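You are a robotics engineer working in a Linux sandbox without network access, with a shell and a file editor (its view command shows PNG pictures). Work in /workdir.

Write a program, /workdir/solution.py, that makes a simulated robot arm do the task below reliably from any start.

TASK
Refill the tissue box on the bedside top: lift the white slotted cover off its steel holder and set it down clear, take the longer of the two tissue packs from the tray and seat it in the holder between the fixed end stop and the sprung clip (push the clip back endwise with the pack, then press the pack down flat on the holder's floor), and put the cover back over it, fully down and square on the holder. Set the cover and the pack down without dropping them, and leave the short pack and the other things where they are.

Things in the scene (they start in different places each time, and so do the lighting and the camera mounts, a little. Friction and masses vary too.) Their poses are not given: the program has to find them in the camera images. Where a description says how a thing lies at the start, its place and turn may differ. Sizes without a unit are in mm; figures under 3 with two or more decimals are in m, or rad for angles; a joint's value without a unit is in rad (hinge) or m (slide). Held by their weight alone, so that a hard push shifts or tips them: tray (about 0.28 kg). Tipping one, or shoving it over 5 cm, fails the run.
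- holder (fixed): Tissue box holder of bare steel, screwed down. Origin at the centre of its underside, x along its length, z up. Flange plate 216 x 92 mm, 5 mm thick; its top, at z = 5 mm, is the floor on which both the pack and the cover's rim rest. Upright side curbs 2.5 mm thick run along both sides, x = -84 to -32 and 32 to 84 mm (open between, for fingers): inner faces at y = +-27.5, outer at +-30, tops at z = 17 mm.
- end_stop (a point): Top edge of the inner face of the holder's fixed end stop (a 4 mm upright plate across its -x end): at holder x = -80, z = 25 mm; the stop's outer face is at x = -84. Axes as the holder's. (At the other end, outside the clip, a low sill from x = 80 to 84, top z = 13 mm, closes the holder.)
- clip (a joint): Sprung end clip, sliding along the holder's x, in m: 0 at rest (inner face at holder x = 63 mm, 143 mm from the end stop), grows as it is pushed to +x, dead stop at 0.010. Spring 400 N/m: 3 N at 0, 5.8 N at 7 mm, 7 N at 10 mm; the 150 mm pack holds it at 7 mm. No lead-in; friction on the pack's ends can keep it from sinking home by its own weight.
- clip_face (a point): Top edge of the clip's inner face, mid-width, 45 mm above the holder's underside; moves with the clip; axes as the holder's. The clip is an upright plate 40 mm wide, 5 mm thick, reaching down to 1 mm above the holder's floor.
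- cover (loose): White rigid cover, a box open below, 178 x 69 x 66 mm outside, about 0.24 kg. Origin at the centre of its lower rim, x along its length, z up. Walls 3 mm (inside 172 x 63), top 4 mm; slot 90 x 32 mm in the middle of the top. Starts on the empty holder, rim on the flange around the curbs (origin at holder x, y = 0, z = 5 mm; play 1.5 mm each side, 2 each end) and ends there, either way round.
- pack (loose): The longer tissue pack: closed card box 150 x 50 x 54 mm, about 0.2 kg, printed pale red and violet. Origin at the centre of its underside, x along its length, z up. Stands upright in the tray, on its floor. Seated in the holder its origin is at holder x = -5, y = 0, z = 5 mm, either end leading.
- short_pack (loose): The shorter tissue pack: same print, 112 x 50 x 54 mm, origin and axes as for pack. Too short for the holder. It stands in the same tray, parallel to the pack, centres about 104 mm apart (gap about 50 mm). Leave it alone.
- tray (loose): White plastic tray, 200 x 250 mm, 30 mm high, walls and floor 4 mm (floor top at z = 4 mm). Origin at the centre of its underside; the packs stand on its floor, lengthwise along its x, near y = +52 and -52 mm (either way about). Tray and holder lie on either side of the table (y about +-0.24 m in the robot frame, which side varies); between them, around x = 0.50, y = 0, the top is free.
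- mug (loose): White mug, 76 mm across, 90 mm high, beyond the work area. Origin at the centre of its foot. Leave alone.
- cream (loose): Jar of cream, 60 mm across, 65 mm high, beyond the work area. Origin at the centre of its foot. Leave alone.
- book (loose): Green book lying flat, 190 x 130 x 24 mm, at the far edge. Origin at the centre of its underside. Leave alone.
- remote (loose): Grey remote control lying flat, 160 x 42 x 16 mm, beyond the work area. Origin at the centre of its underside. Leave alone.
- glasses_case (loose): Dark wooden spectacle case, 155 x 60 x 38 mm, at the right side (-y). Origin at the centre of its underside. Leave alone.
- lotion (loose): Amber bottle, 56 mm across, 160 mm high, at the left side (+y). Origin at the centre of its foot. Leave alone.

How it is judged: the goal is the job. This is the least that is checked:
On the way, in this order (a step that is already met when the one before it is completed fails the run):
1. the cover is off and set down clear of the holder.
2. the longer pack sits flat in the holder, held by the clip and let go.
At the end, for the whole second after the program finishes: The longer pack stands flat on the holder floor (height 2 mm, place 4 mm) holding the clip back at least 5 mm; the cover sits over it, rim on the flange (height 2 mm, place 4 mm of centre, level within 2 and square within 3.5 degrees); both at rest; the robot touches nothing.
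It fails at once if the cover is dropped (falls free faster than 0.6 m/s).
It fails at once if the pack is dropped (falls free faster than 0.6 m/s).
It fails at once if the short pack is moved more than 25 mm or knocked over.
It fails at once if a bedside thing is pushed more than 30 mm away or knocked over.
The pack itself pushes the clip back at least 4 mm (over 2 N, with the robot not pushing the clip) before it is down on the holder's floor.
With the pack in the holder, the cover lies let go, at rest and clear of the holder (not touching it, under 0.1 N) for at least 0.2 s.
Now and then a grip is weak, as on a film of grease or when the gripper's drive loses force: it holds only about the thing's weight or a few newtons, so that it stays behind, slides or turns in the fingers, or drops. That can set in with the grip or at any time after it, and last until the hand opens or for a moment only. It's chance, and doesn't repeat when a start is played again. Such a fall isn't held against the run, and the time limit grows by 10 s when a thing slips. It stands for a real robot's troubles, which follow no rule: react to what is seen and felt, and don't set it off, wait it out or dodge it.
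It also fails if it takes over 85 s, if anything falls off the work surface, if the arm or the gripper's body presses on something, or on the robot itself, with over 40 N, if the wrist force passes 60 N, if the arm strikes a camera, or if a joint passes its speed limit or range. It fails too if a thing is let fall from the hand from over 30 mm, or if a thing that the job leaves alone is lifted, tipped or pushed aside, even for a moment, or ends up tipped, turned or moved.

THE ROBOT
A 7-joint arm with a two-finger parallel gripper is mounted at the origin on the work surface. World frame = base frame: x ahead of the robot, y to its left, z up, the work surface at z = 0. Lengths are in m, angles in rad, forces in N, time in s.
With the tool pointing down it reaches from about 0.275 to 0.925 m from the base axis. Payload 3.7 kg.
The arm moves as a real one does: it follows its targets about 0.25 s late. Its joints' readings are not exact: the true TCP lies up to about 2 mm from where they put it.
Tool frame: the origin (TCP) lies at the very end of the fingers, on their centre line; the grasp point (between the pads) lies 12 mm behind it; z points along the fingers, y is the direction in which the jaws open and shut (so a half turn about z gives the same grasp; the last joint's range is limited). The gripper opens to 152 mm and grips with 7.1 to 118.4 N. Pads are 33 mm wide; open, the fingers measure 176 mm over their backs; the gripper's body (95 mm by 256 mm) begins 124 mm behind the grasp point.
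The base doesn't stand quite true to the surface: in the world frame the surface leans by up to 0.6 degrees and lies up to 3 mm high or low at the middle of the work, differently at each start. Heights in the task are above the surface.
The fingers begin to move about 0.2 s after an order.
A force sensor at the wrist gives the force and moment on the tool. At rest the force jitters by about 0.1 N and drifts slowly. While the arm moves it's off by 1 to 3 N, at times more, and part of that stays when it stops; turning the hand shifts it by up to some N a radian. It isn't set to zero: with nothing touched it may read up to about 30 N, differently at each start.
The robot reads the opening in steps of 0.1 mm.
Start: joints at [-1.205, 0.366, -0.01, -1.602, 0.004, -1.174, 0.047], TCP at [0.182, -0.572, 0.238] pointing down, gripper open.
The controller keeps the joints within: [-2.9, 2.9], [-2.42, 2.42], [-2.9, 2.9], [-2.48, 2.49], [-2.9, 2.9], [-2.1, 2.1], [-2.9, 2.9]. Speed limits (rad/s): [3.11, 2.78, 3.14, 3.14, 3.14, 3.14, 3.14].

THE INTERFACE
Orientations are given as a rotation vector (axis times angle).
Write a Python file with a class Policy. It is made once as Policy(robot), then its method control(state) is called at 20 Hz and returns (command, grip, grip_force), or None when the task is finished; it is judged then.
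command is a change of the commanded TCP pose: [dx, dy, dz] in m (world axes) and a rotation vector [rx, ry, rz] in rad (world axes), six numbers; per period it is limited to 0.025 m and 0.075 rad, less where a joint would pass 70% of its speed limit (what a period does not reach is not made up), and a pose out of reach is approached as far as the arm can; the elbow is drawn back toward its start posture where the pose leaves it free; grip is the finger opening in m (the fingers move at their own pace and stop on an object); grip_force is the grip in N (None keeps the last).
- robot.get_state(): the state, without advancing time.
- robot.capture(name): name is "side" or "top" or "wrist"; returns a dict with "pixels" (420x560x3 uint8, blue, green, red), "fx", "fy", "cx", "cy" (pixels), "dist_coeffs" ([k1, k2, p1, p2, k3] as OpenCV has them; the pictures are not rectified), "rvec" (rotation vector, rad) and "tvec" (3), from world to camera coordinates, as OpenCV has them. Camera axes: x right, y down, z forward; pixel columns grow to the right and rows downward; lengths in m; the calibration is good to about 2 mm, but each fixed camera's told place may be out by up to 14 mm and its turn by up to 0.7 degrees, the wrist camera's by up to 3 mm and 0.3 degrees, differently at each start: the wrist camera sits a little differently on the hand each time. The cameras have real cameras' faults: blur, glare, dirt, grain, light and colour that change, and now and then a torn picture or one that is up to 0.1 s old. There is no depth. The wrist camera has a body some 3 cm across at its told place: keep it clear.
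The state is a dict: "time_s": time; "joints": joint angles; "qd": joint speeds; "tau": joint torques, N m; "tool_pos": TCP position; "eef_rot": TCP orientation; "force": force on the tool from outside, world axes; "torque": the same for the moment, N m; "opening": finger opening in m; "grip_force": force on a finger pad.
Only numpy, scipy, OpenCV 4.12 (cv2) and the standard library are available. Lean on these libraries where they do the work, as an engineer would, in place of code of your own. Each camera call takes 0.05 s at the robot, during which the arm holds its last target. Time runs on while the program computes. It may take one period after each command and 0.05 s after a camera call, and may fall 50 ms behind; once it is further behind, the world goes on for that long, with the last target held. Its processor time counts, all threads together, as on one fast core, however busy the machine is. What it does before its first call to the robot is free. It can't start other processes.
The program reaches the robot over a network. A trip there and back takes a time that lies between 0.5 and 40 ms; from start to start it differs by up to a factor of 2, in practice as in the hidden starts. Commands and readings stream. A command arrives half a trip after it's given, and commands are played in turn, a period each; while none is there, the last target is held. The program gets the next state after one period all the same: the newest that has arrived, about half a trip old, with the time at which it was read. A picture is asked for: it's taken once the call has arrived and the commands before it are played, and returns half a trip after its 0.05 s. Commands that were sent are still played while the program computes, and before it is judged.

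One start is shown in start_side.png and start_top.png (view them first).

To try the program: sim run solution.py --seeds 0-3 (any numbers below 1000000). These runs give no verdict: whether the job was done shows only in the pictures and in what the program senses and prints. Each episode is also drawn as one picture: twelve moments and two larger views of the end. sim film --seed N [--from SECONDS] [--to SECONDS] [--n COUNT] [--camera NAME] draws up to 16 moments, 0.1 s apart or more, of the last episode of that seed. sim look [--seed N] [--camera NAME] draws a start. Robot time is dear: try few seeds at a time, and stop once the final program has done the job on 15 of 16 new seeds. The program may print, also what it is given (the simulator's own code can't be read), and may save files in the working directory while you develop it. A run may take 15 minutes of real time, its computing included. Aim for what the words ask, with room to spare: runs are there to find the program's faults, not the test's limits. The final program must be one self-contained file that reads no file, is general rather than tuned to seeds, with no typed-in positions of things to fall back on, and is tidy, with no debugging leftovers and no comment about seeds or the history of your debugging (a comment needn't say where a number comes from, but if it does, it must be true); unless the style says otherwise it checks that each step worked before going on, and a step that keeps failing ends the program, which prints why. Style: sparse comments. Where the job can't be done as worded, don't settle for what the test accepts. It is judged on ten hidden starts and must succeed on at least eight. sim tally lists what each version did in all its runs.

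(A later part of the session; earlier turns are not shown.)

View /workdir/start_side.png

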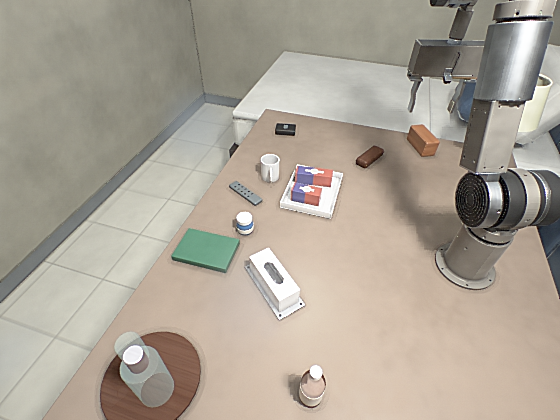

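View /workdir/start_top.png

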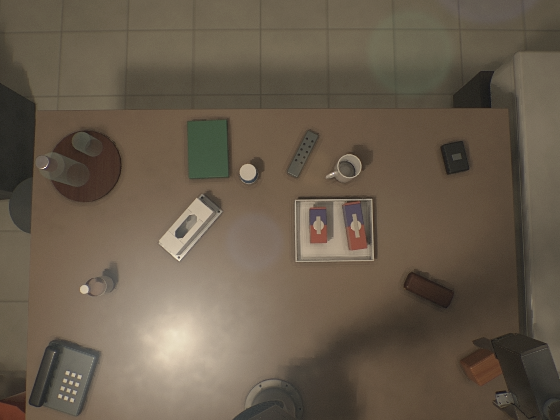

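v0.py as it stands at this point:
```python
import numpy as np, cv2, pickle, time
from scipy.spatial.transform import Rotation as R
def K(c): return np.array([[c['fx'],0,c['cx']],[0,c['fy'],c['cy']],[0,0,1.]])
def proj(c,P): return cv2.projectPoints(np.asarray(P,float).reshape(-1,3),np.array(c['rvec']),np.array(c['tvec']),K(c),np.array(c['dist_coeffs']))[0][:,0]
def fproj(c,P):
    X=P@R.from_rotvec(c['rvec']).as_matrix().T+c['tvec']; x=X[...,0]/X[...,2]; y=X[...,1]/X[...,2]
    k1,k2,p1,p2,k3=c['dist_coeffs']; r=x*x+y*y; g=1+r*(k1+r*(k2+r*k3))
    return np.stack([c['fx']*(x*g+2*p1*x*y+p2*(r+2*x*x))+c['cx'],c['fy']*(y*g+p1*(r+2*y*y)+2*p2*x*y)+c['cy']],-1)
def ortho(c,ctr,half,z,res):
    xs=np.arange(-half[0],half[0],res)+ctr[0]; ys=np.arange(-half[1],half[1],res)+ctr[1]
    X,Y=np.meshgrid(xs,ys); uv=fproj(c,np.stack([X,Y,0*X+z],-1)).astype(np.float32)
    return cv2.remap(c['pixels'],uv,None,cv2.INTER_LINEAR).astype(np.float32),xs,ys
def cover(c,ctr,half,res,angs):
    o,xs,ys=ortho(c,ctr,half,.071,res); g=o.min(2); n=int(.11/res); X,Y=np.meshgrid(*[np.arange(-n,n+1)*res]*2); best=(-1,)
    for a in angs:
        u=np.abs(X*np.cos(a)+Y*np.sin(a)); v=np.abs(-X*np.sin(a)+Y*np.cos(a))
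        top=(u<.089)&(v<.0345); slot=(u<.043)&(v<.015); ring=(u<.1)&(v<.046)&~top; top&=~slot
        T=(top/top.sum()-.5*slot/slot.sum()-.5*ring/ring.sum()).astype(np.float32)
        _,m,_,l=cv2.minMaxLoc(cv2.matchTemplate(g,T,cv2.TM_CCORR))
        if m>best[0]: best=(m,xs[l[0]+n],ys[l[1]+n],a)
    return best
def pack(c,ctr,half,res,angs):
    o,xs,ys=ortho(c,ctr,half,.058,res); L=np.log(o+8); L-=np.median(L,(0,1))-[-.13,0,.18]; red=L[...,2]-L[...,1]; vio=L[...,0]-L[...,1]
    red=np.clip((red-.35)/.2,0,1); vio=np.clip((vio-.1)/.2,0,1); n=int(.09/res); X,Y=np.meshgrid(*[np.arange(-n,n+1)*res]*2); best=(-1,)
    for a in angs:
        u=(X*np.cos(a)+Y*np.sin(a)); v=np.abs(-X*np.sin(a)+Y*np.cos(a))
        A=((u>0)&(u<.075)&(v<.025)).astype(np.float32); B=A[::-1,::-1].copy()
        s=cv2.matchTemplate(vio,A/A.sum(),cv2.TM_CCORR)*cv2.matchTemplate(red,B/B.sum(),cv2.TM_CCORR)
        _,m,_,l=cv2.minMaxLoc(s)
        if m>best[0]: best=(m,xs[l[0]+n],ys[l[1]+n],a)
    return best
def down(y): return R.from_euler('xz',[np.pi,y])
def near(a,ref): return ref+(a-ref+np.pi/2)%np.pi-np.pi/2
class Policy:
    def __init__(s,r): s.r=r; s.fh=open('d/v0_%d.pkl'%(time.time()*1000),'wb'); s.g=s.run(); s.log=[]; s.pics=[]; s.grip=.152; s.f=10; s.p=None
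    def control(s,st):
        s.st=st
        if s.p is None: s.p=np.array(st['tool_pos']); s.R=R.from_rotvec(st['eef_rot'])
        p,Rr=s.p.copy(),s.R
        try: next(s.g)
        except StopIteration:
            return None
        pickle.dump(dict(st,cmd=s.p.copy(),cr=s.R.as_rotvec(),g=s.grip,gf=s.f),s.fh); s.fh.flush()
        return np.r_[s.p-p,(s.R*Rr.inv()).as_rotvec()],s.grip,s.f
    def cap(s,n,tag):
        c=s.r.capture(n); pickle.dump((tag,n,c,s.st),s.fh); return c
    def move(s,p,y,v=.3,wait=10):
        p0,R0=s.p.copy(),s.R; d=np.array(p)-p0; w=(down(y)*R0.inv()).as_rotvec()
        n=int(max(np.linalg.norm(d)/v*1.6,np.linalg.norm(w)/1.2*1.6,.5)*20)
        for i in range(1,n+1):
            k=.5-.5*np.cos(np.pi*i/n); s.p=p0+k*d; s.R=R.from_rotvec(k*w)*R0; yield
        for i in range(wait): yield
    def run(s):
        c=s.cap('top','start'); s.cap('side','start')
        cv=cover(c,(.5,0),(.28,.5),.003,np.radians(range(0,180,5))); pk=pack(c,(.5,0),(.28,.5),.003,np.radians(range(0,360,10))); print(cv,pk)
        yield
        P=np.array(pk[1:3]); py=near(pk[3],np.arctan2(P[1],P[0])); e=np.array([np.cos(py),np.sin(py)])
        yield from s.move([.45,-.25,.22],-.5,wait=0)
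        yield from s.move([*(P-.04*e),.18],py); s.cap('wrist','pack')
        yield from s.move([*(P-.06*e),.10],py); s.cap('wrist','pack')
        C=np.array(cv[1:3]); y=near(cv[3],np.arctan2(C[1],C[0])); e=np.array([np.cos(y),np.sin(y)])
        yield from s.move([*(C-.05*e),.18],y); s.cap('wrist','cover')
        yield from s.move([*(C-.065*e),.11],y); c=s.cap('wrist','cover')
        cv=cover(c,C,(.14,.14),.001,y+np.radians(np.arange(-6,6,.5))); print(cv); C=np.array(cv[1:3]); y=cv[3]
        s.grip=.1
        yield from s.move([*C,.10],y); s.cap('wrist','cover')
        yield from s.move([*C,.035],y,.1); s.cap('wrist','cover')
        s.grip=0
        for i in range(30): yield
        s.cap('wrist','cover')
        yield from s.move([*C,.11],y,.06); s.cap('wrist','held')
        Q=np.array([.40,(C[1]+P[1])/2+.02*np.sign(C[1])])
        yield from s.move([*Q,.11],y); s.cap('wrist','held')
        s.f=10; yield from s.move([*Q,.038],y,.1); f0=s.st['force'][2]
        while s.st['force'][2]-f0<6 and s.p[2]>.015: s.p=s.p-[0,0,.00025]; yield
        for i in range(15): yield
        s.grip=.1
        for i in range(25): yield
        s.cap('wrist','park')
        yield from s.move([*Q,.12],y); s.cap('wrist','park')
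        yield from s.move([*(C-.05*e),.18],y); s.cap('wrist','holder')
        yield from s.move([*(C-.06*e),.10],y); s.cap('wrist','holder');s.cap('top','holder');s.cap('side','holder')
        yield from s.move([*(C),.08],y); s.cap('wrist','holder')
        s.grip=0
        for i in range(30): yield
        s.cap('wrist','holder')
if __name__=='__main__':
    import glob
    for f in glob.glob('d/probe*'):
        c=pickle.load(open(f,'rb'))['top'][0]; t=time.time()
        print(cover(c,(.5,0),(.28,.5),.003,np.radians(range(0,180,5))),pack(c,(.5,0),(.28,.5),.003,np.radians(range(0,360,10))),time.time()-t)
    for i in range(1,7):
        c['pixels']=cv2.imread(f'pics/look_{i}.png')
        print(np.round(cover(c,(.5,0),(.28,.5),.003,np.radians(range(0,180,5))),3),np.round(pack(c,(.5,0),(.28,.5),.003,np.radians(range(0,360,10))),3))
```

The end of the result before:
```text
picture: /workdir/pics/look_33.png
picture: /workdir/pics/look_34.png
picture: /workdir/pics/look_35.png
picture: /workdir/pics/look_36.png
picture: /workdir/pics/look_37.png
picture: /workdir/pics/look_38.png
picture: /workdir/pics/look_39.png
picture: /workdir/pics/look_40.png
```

```bash
cd /workdir && python3 -c "
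import cv2, numpy as np
ims=[cv2.resize(cv2.imread(f'pics/look_{i}.png'),(400,300)) for i in range(33,41)]
for s,im in zip(range(212,220),ims): cv2.putText(im,str(s),(5,40),0,1,(0,255,255),2)
cv2.imwrite('m.png',np.vstack([np.hstack(ims[:4]),np.hstack(ims[4:])]))"
```

View /workdir/m.png

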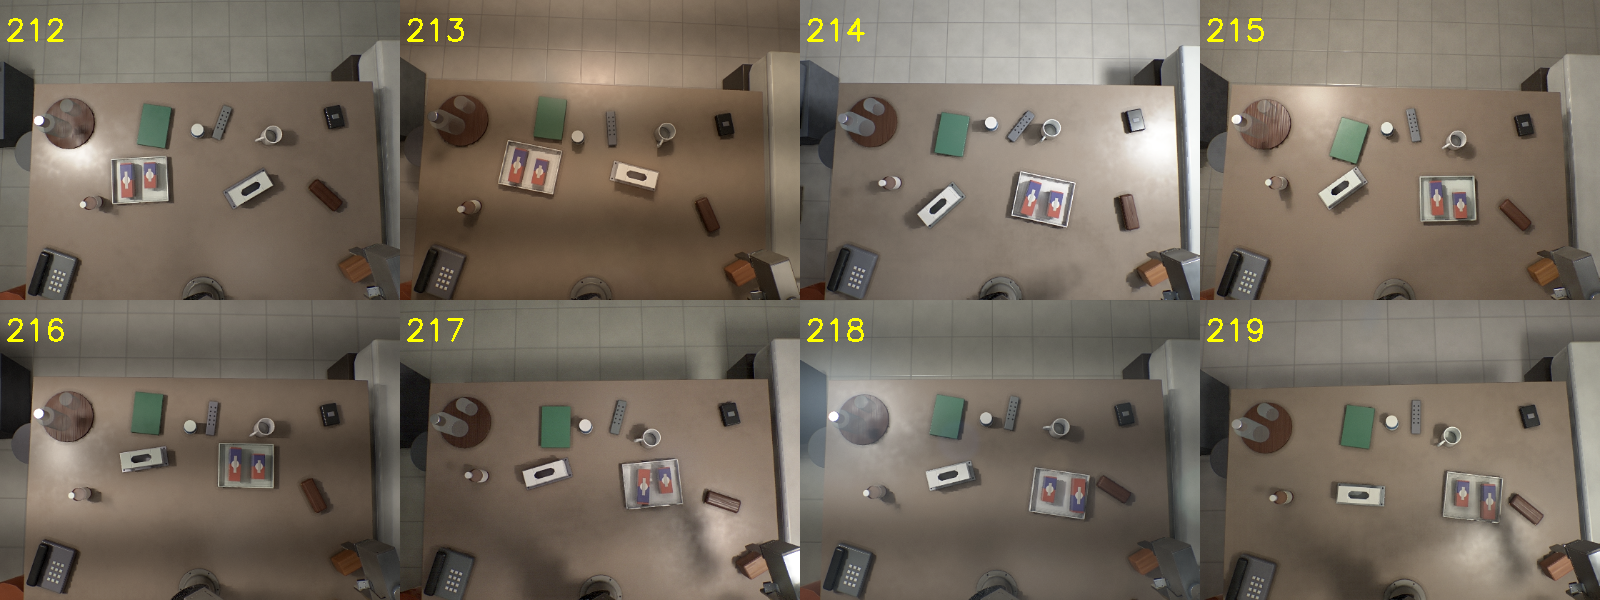

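```bash
cd /workdir && sim run solution.py --seeds 212-215; sim tally | tail -4
```

```text
seed 212: ran (64.12 s, 0.53 s of it while the program computed)
  peaks (forces smoothed over 0.04 s; joint_speed as a share of its limit): {'wrist_N': 26.64, 'joint_speed': 0.44}
  printed:
      7.6 s  setting the cover down to grip it anew
     16.0 s  the cover is not properly in the hand
     29.1 s  the cover is off
     49.7 s  the pack is seated
     62.8 s  the cover is back on
seed 213: ran (55.68 s, 0.38 s of it while the program computed)
  peaks (forces smoothed over 0.04 s; joint_speed as a share of its limit): {'wrist_N': 25.66, 'joint_speed': 0.51}
  printed:
     14.2 s  the cover is off
     22.9 s  the pack is not properly in the hand
     41.5 s  the pack is seated
     54.4 s  the cover is back on
seed 214: ran (62.64 s, 0.43 s of it while the program computed)
  peaks (forces smoothed over 0.04 s; joint_speed as a share of its limit): {'wrist_N': 27.03, 'joint_speed': 0.52}
  printed:
      8.6 s  the cover is not properly in the hand
     21.6 s  the cover is off
     41.7 s  the pack is seated
     46.9 s  the cover is not properly in the hand
     61.3 s  the cover is back on
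seed 215: ran (56.2 s, 0.42 s of it while the program computed)
  peaks (forces smoothed over 0.04 s; joint_speed as a share of its limit): {'wrist_N': 27.85, 'joint_speed': 0.53}
  printed:
     14.3 s  the cover is off
     22.7 s  the pack is not properly in the hand
     42.4 s  the pack is seated
     54.9 s  the cover is back on
seed 212 drawn, picture: /workdir/pics/film_43_212.png
seed 213 drawn, picture: /workdir/pics/film_43_213.png
seed 214 drawn, picture: /workdir/pics/film_43_214.png
seed 215 drawn, picture: /workdir/pics/film_43_215.png
4 run
version 17, inj_120.py: 1 runs, on seeds 120; peak wrist force 26 N, highest fall 0 mm, largest shift of a thing to be left alone 0 mm
version 18, off2.py: 1 runs, on seeds 110; peak wrist force 31 N, highest fall 0 mm, largest shift of a thing to be left alone 0 mm
version 19, off1.py: 1 runs, on seeds 109; peak wrist force 28 N, highest fall 0 mm, largest shift of a thing to be left alone 0 mm
version 20, solution.py as it stands: 16 runs, on seeds 200-215; peak wrist force 28 N, highest fall 0 mm, largest shift of a thing to be left alone 0 mm
```

```bash
cd /workdir && sim film --seed 212 --from 5.8 --to 8.0 --n 12 --camera wrist; sim film --seed 212 --from 14.3 --to 16.5 --n 12 --camera wrist; sim film --seed 213 --from 21.0 --to 23.2 --n 12 --camera wrist; sim film --seed 214 --from 6.8 --to 9 --n 12 --camera wrist; sim film --seed 214 --from 45.0 --to 47.2 --n 12 --camera wrist; sim film --seed 215 --from 20.9 --to 23.1 --n 12 --camera wrist
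```

```text
picture: /workdir/pics/part_1_212.png
picture: /workdir/pics/part_2_212.png
picture: /workdir/pics/part_3_213.png
picture: /workdir/pics/part_4_214.png
picture: /workdir/pics/part_5_214.png
picture: /workdir/pics/part_6_215.png
```

View /workdir/pics/part_1_212.png

View /workdir/pics/part_2_212.png

View /workdir/pics/part_3_213.png

View /workdir/pics/part_4_214.png

View /workdir/pics/part_5_214.png

View /workdir/pics/part_6_215.png

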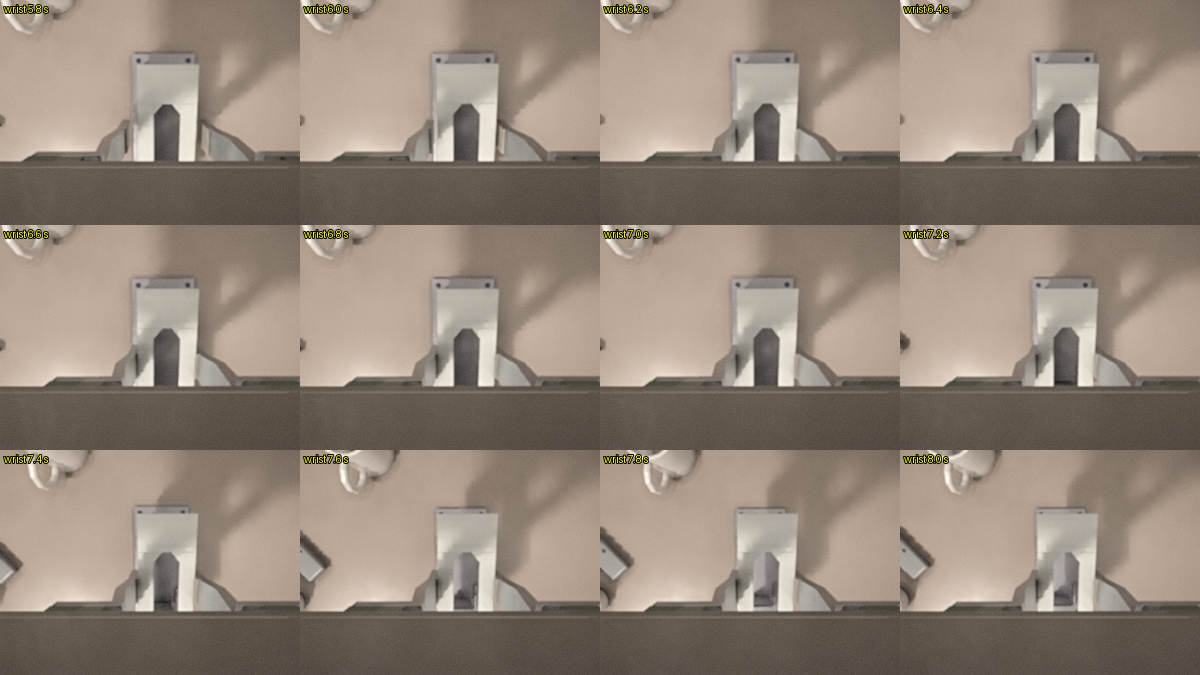

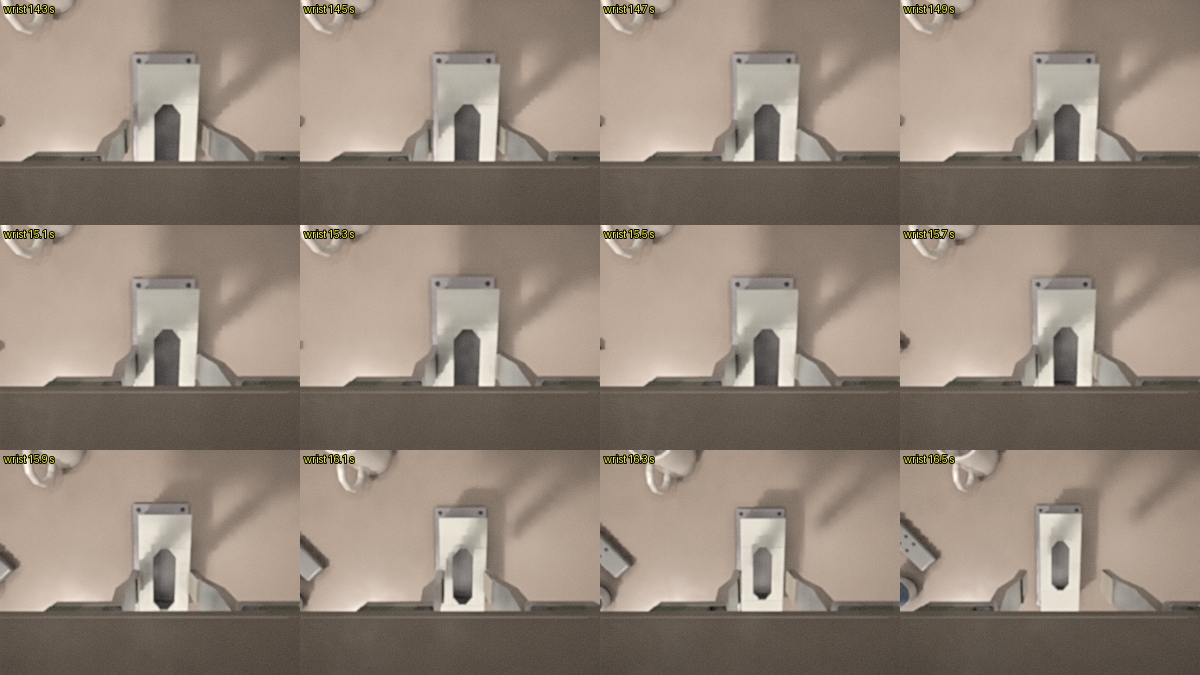

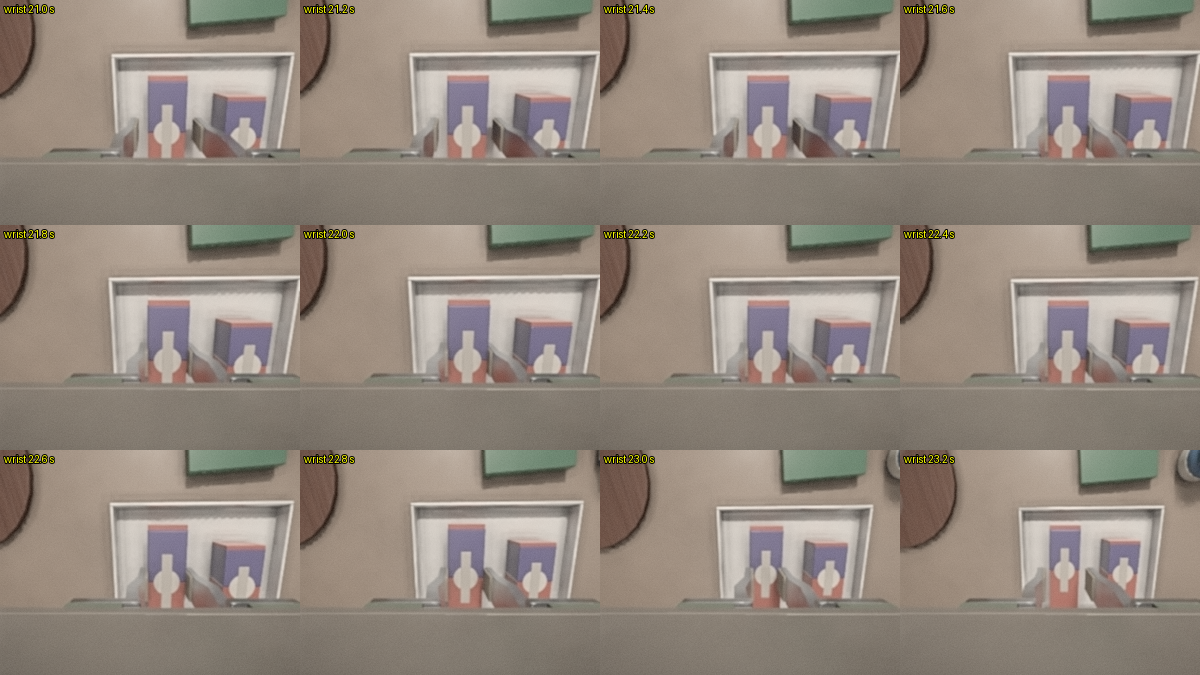

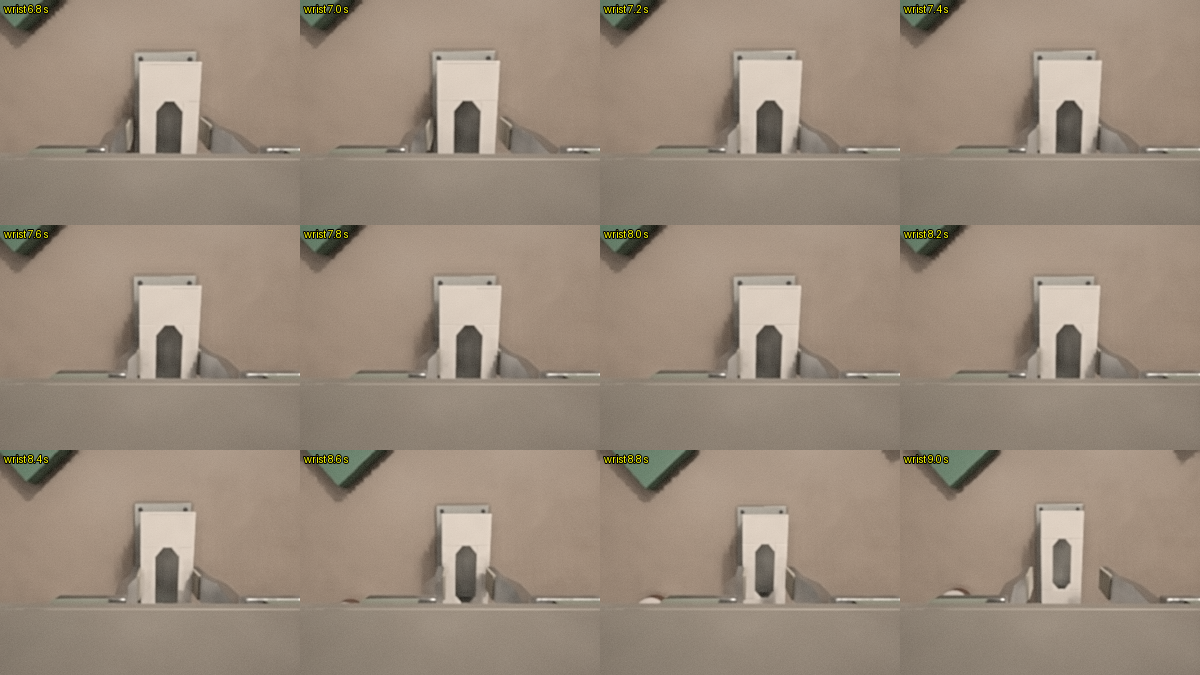

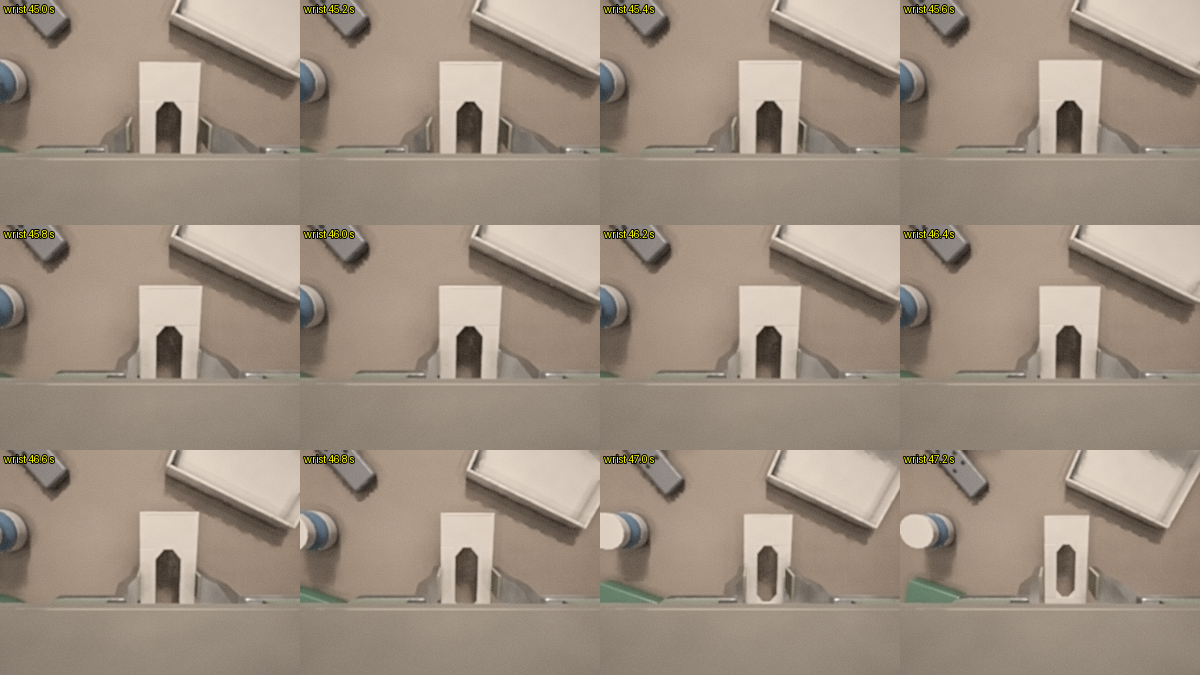

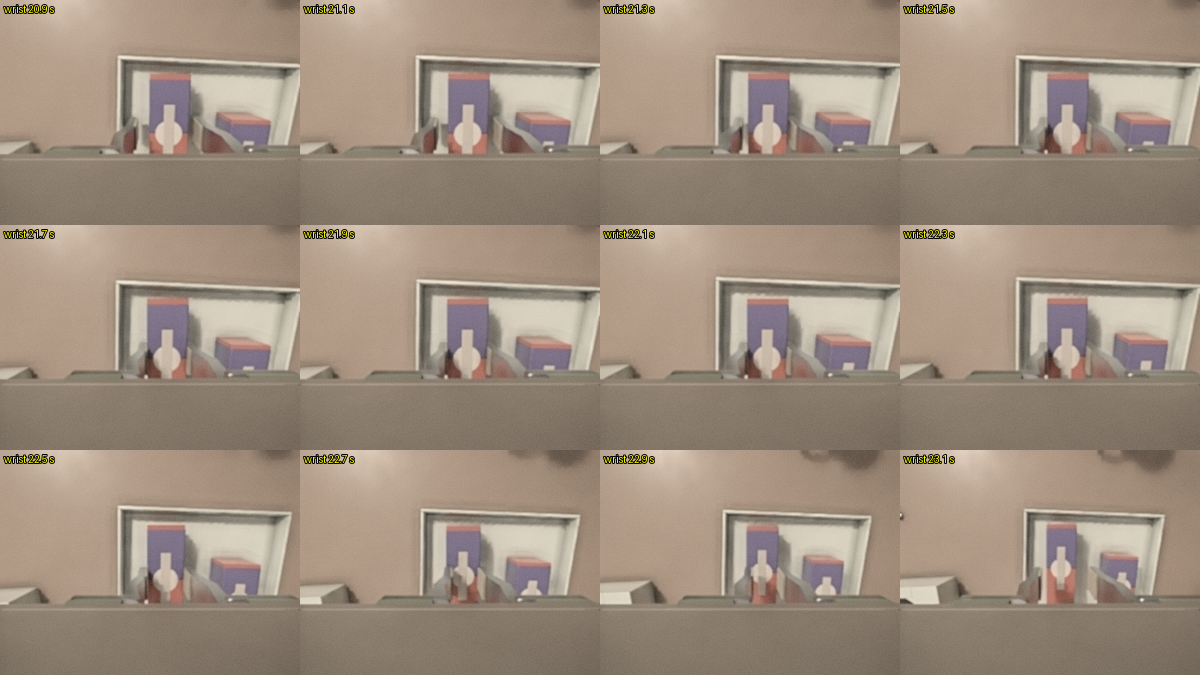

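View /workdir/pics/film_43_212.png

View /workdir/pics/film_43_213.png

View /workdir/pics/film_43_214.png

View /workdir/pics/film_43_215.png

```bash
cd /workdir && sim tally; grep -nE "open\(|imwrite|pickle|seed|debug" solution.py; wc -l solution.py
```

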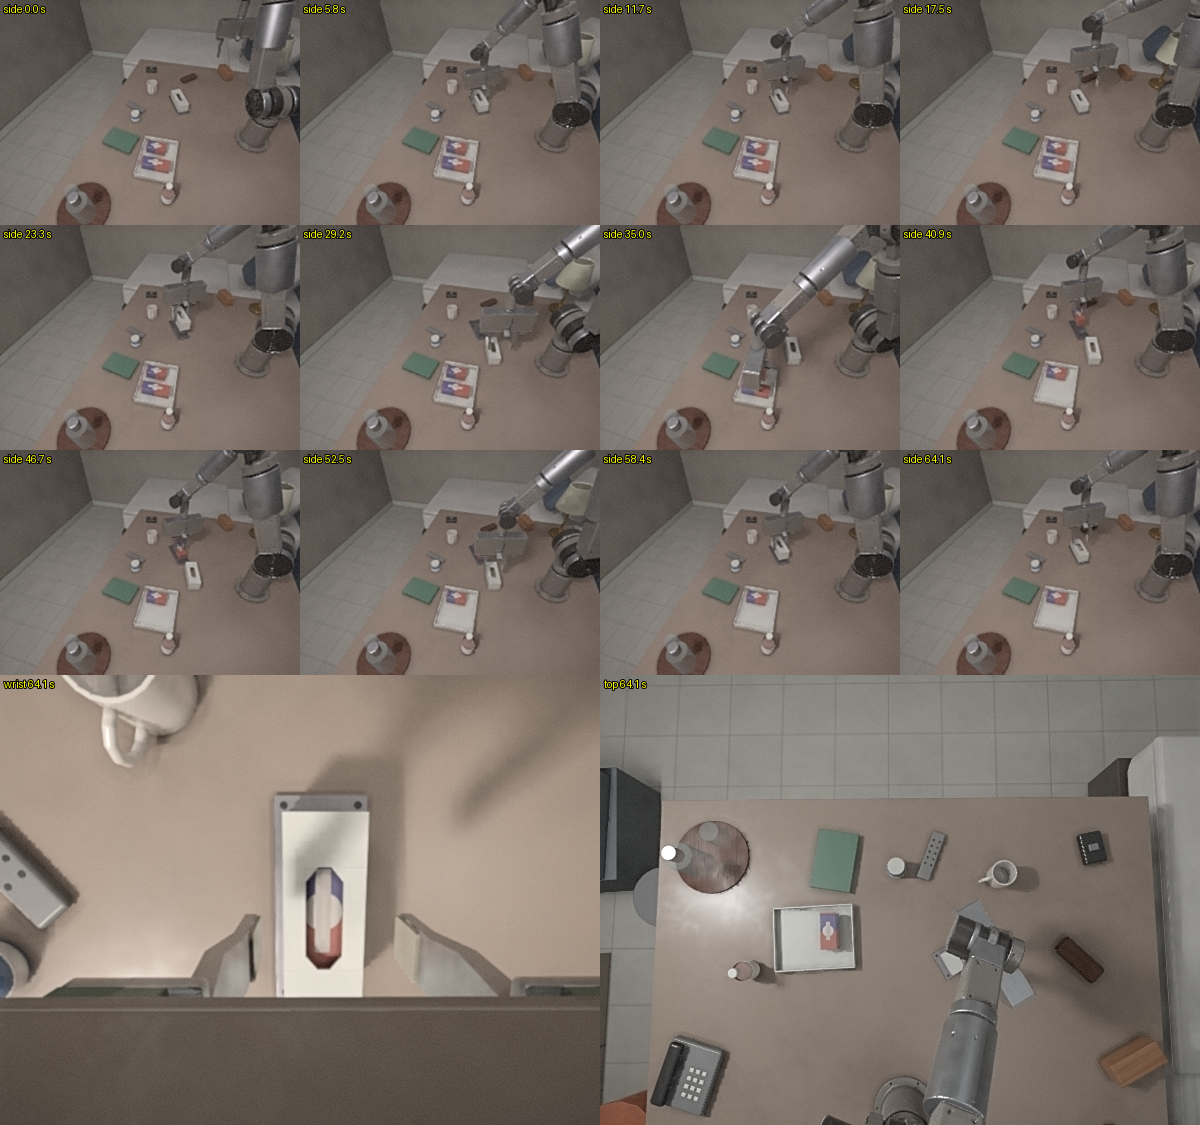

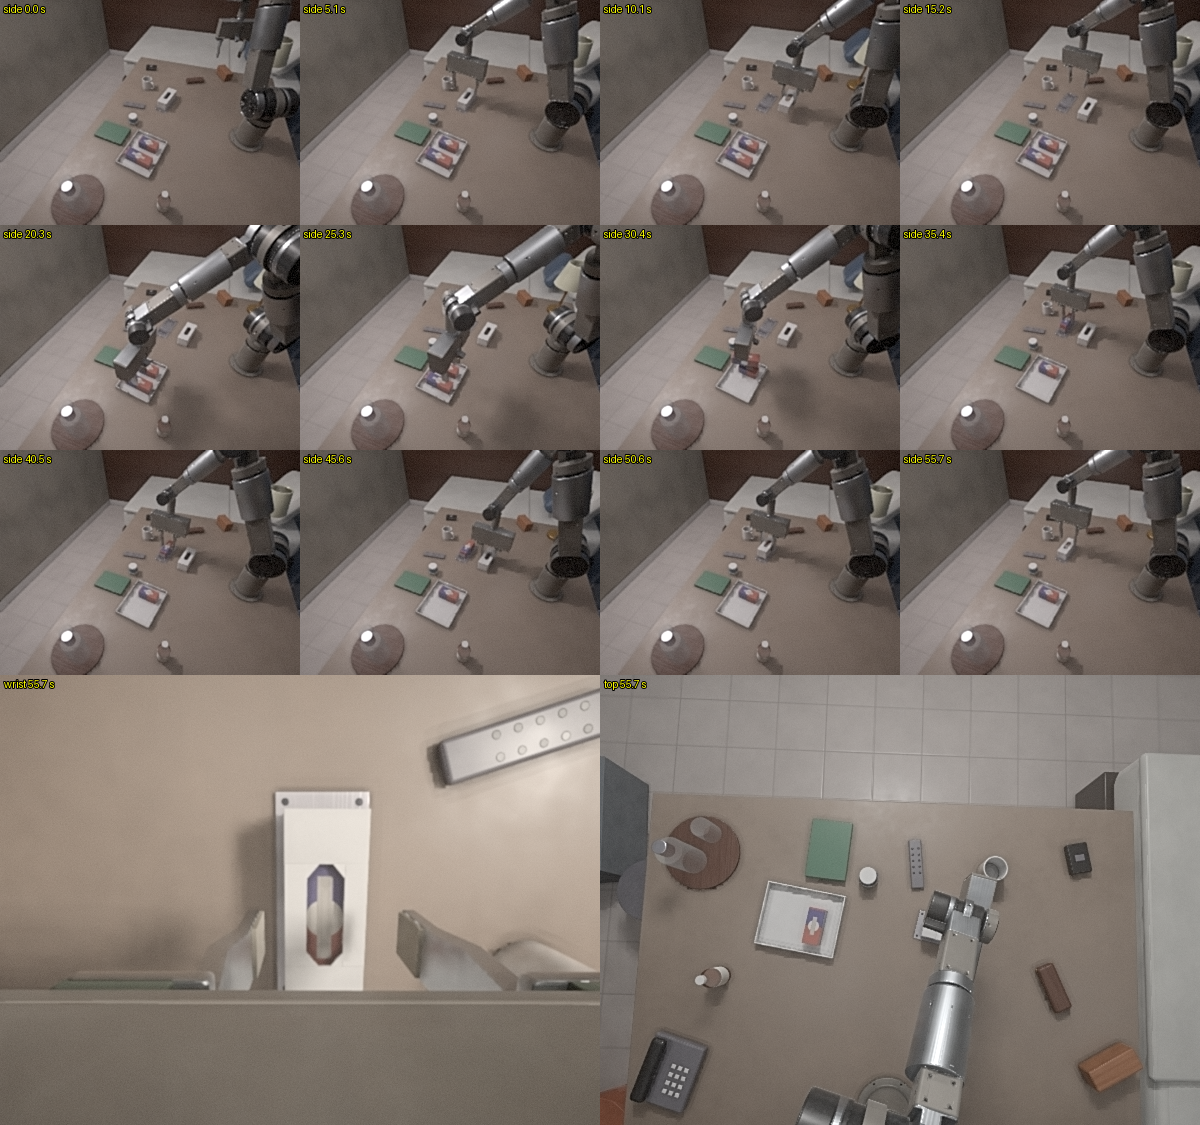

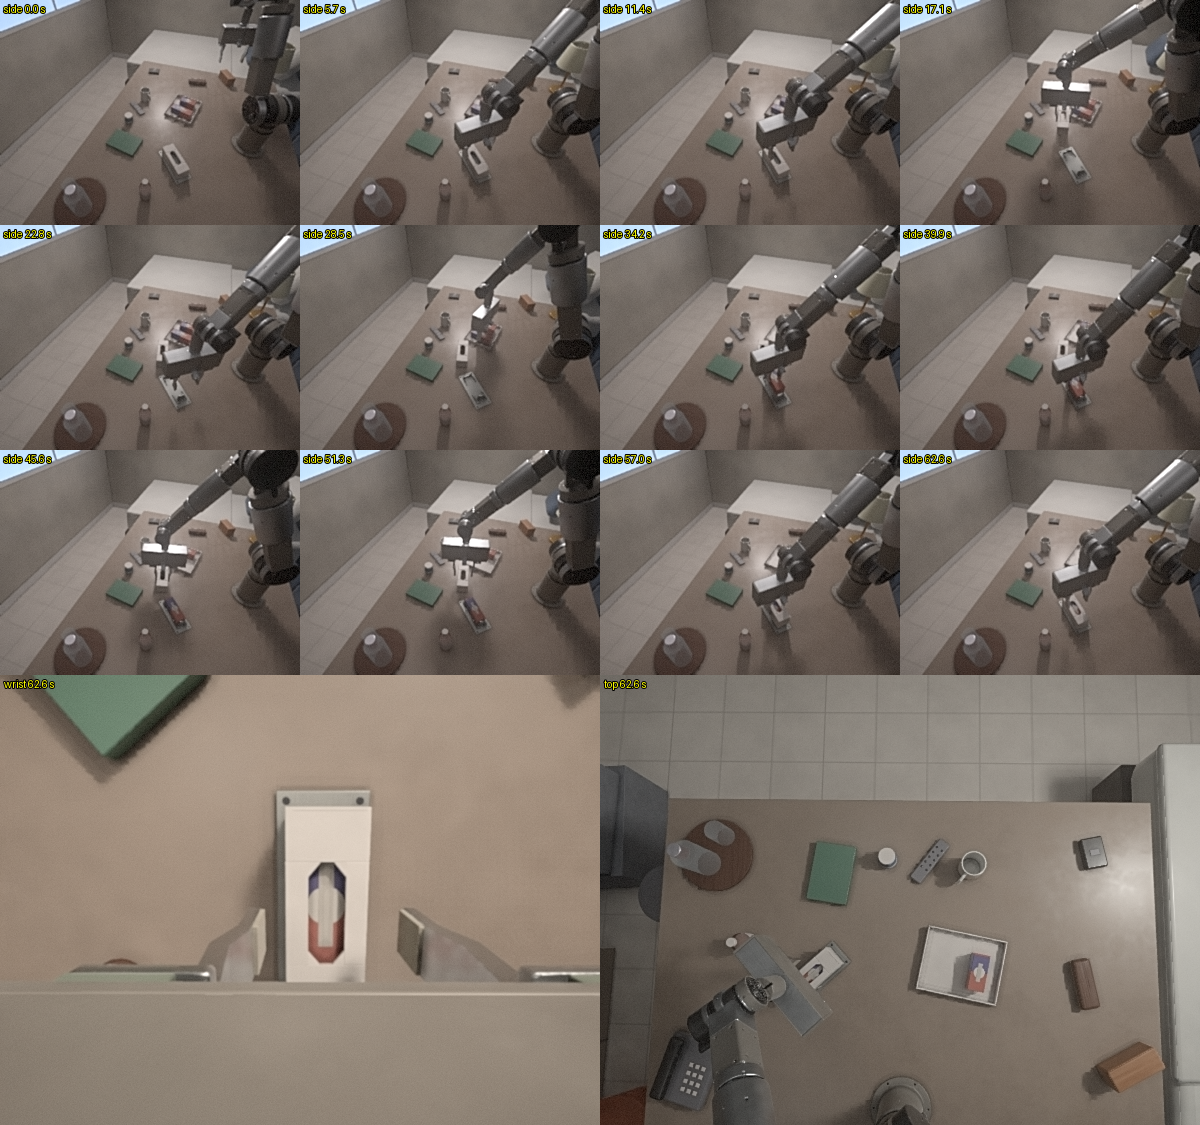

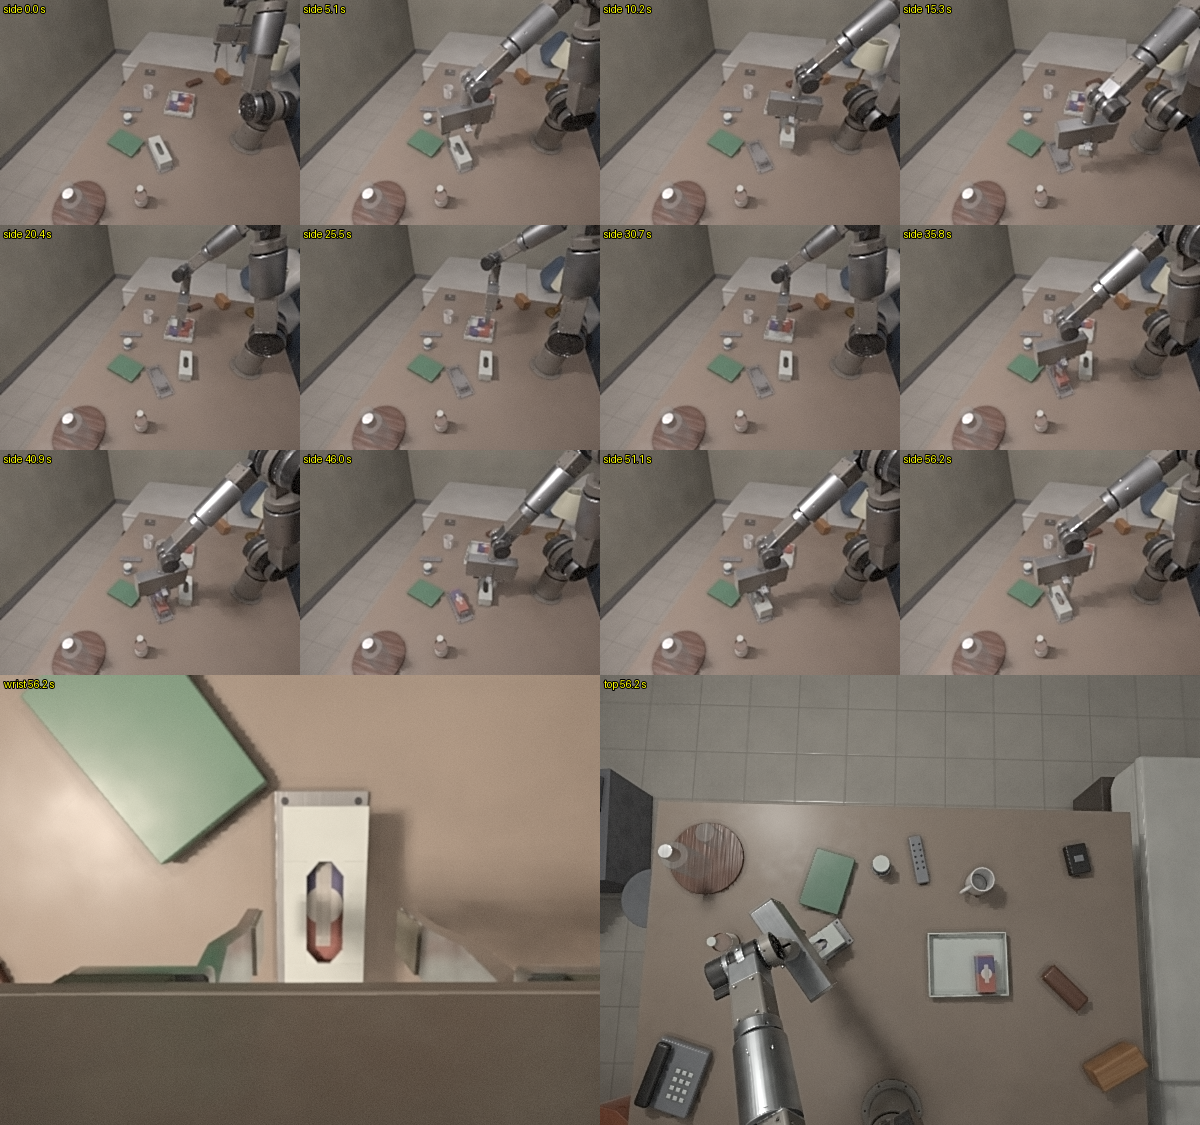

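```text
versions 1-8: 15 runs
version 9, inj_10.py: 1 runs, on seeds 10; peak wrist force 6 N, highest fall 30 mm, largest shift of a thing to be left alone 0 mm
version 10, inj_8.py: 1 runs, on seeds 8; peak wrist force 73 N, highest fall 34 mm, largest shift of a thing to be left alone 0 mm
version 11, inj_9.py: 1 runs, on seeds 9; peak wrist force 26 N, highest fall 50 mm, largest shift of a thing to be left alone 0 mm
version 12, inj_116.py: 1 runs, on seeds 116; peak wrist force 3 N, highest fall 0 mm, largest shift of a thing to be left alone 0 mm
version 13, inj_120.py: 1 runs, on seeds 120; peak wrist force 16 N, highest fall 0 mm, largest shift of a thing to be left alone 0 mm
version 14, inj_103.py: 1 runs, on seeds 103; peak wrist force 28 N, highest fall 37 mm, largest shift of a thing to be left alone 0 mm
version 15, inj_11.py: 1 runs, on seeds 11; peak wrist force 60 N, highest fall 28 mm, largest shift of a thing to be left alone 0 mm
version 16, inj_120.py: 2 runs, on seeds 116,120; peak wrist force 29 N, highest fall 10 mm, largest shift of a thing to be left alone 0 mm
version 17, inj_120.py: 1 runs, on seeds 120; peak wrist force 26 N, highest fall 0 mm, largest shift of a thing to be left alone 0 mm
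version 18, off2.py: 1 runs, on seeds 110; peak wrist force 31 N, highest fall 0 mm, largest shift of a thing to be left alone 0 mm
version 19, off1.py: 1 runs, on seeds 109; peak wrist force 28 N, highest fall 0 mm, largest shift of a thing to be left alone 0 mm
version 20, solution.py as it stands: 16 runs, on seeds 200-215; peak wrist force 28 N, highest fall 0 mm, largest shift of a thing to be left alone 0 mm
1001 solution.py
```

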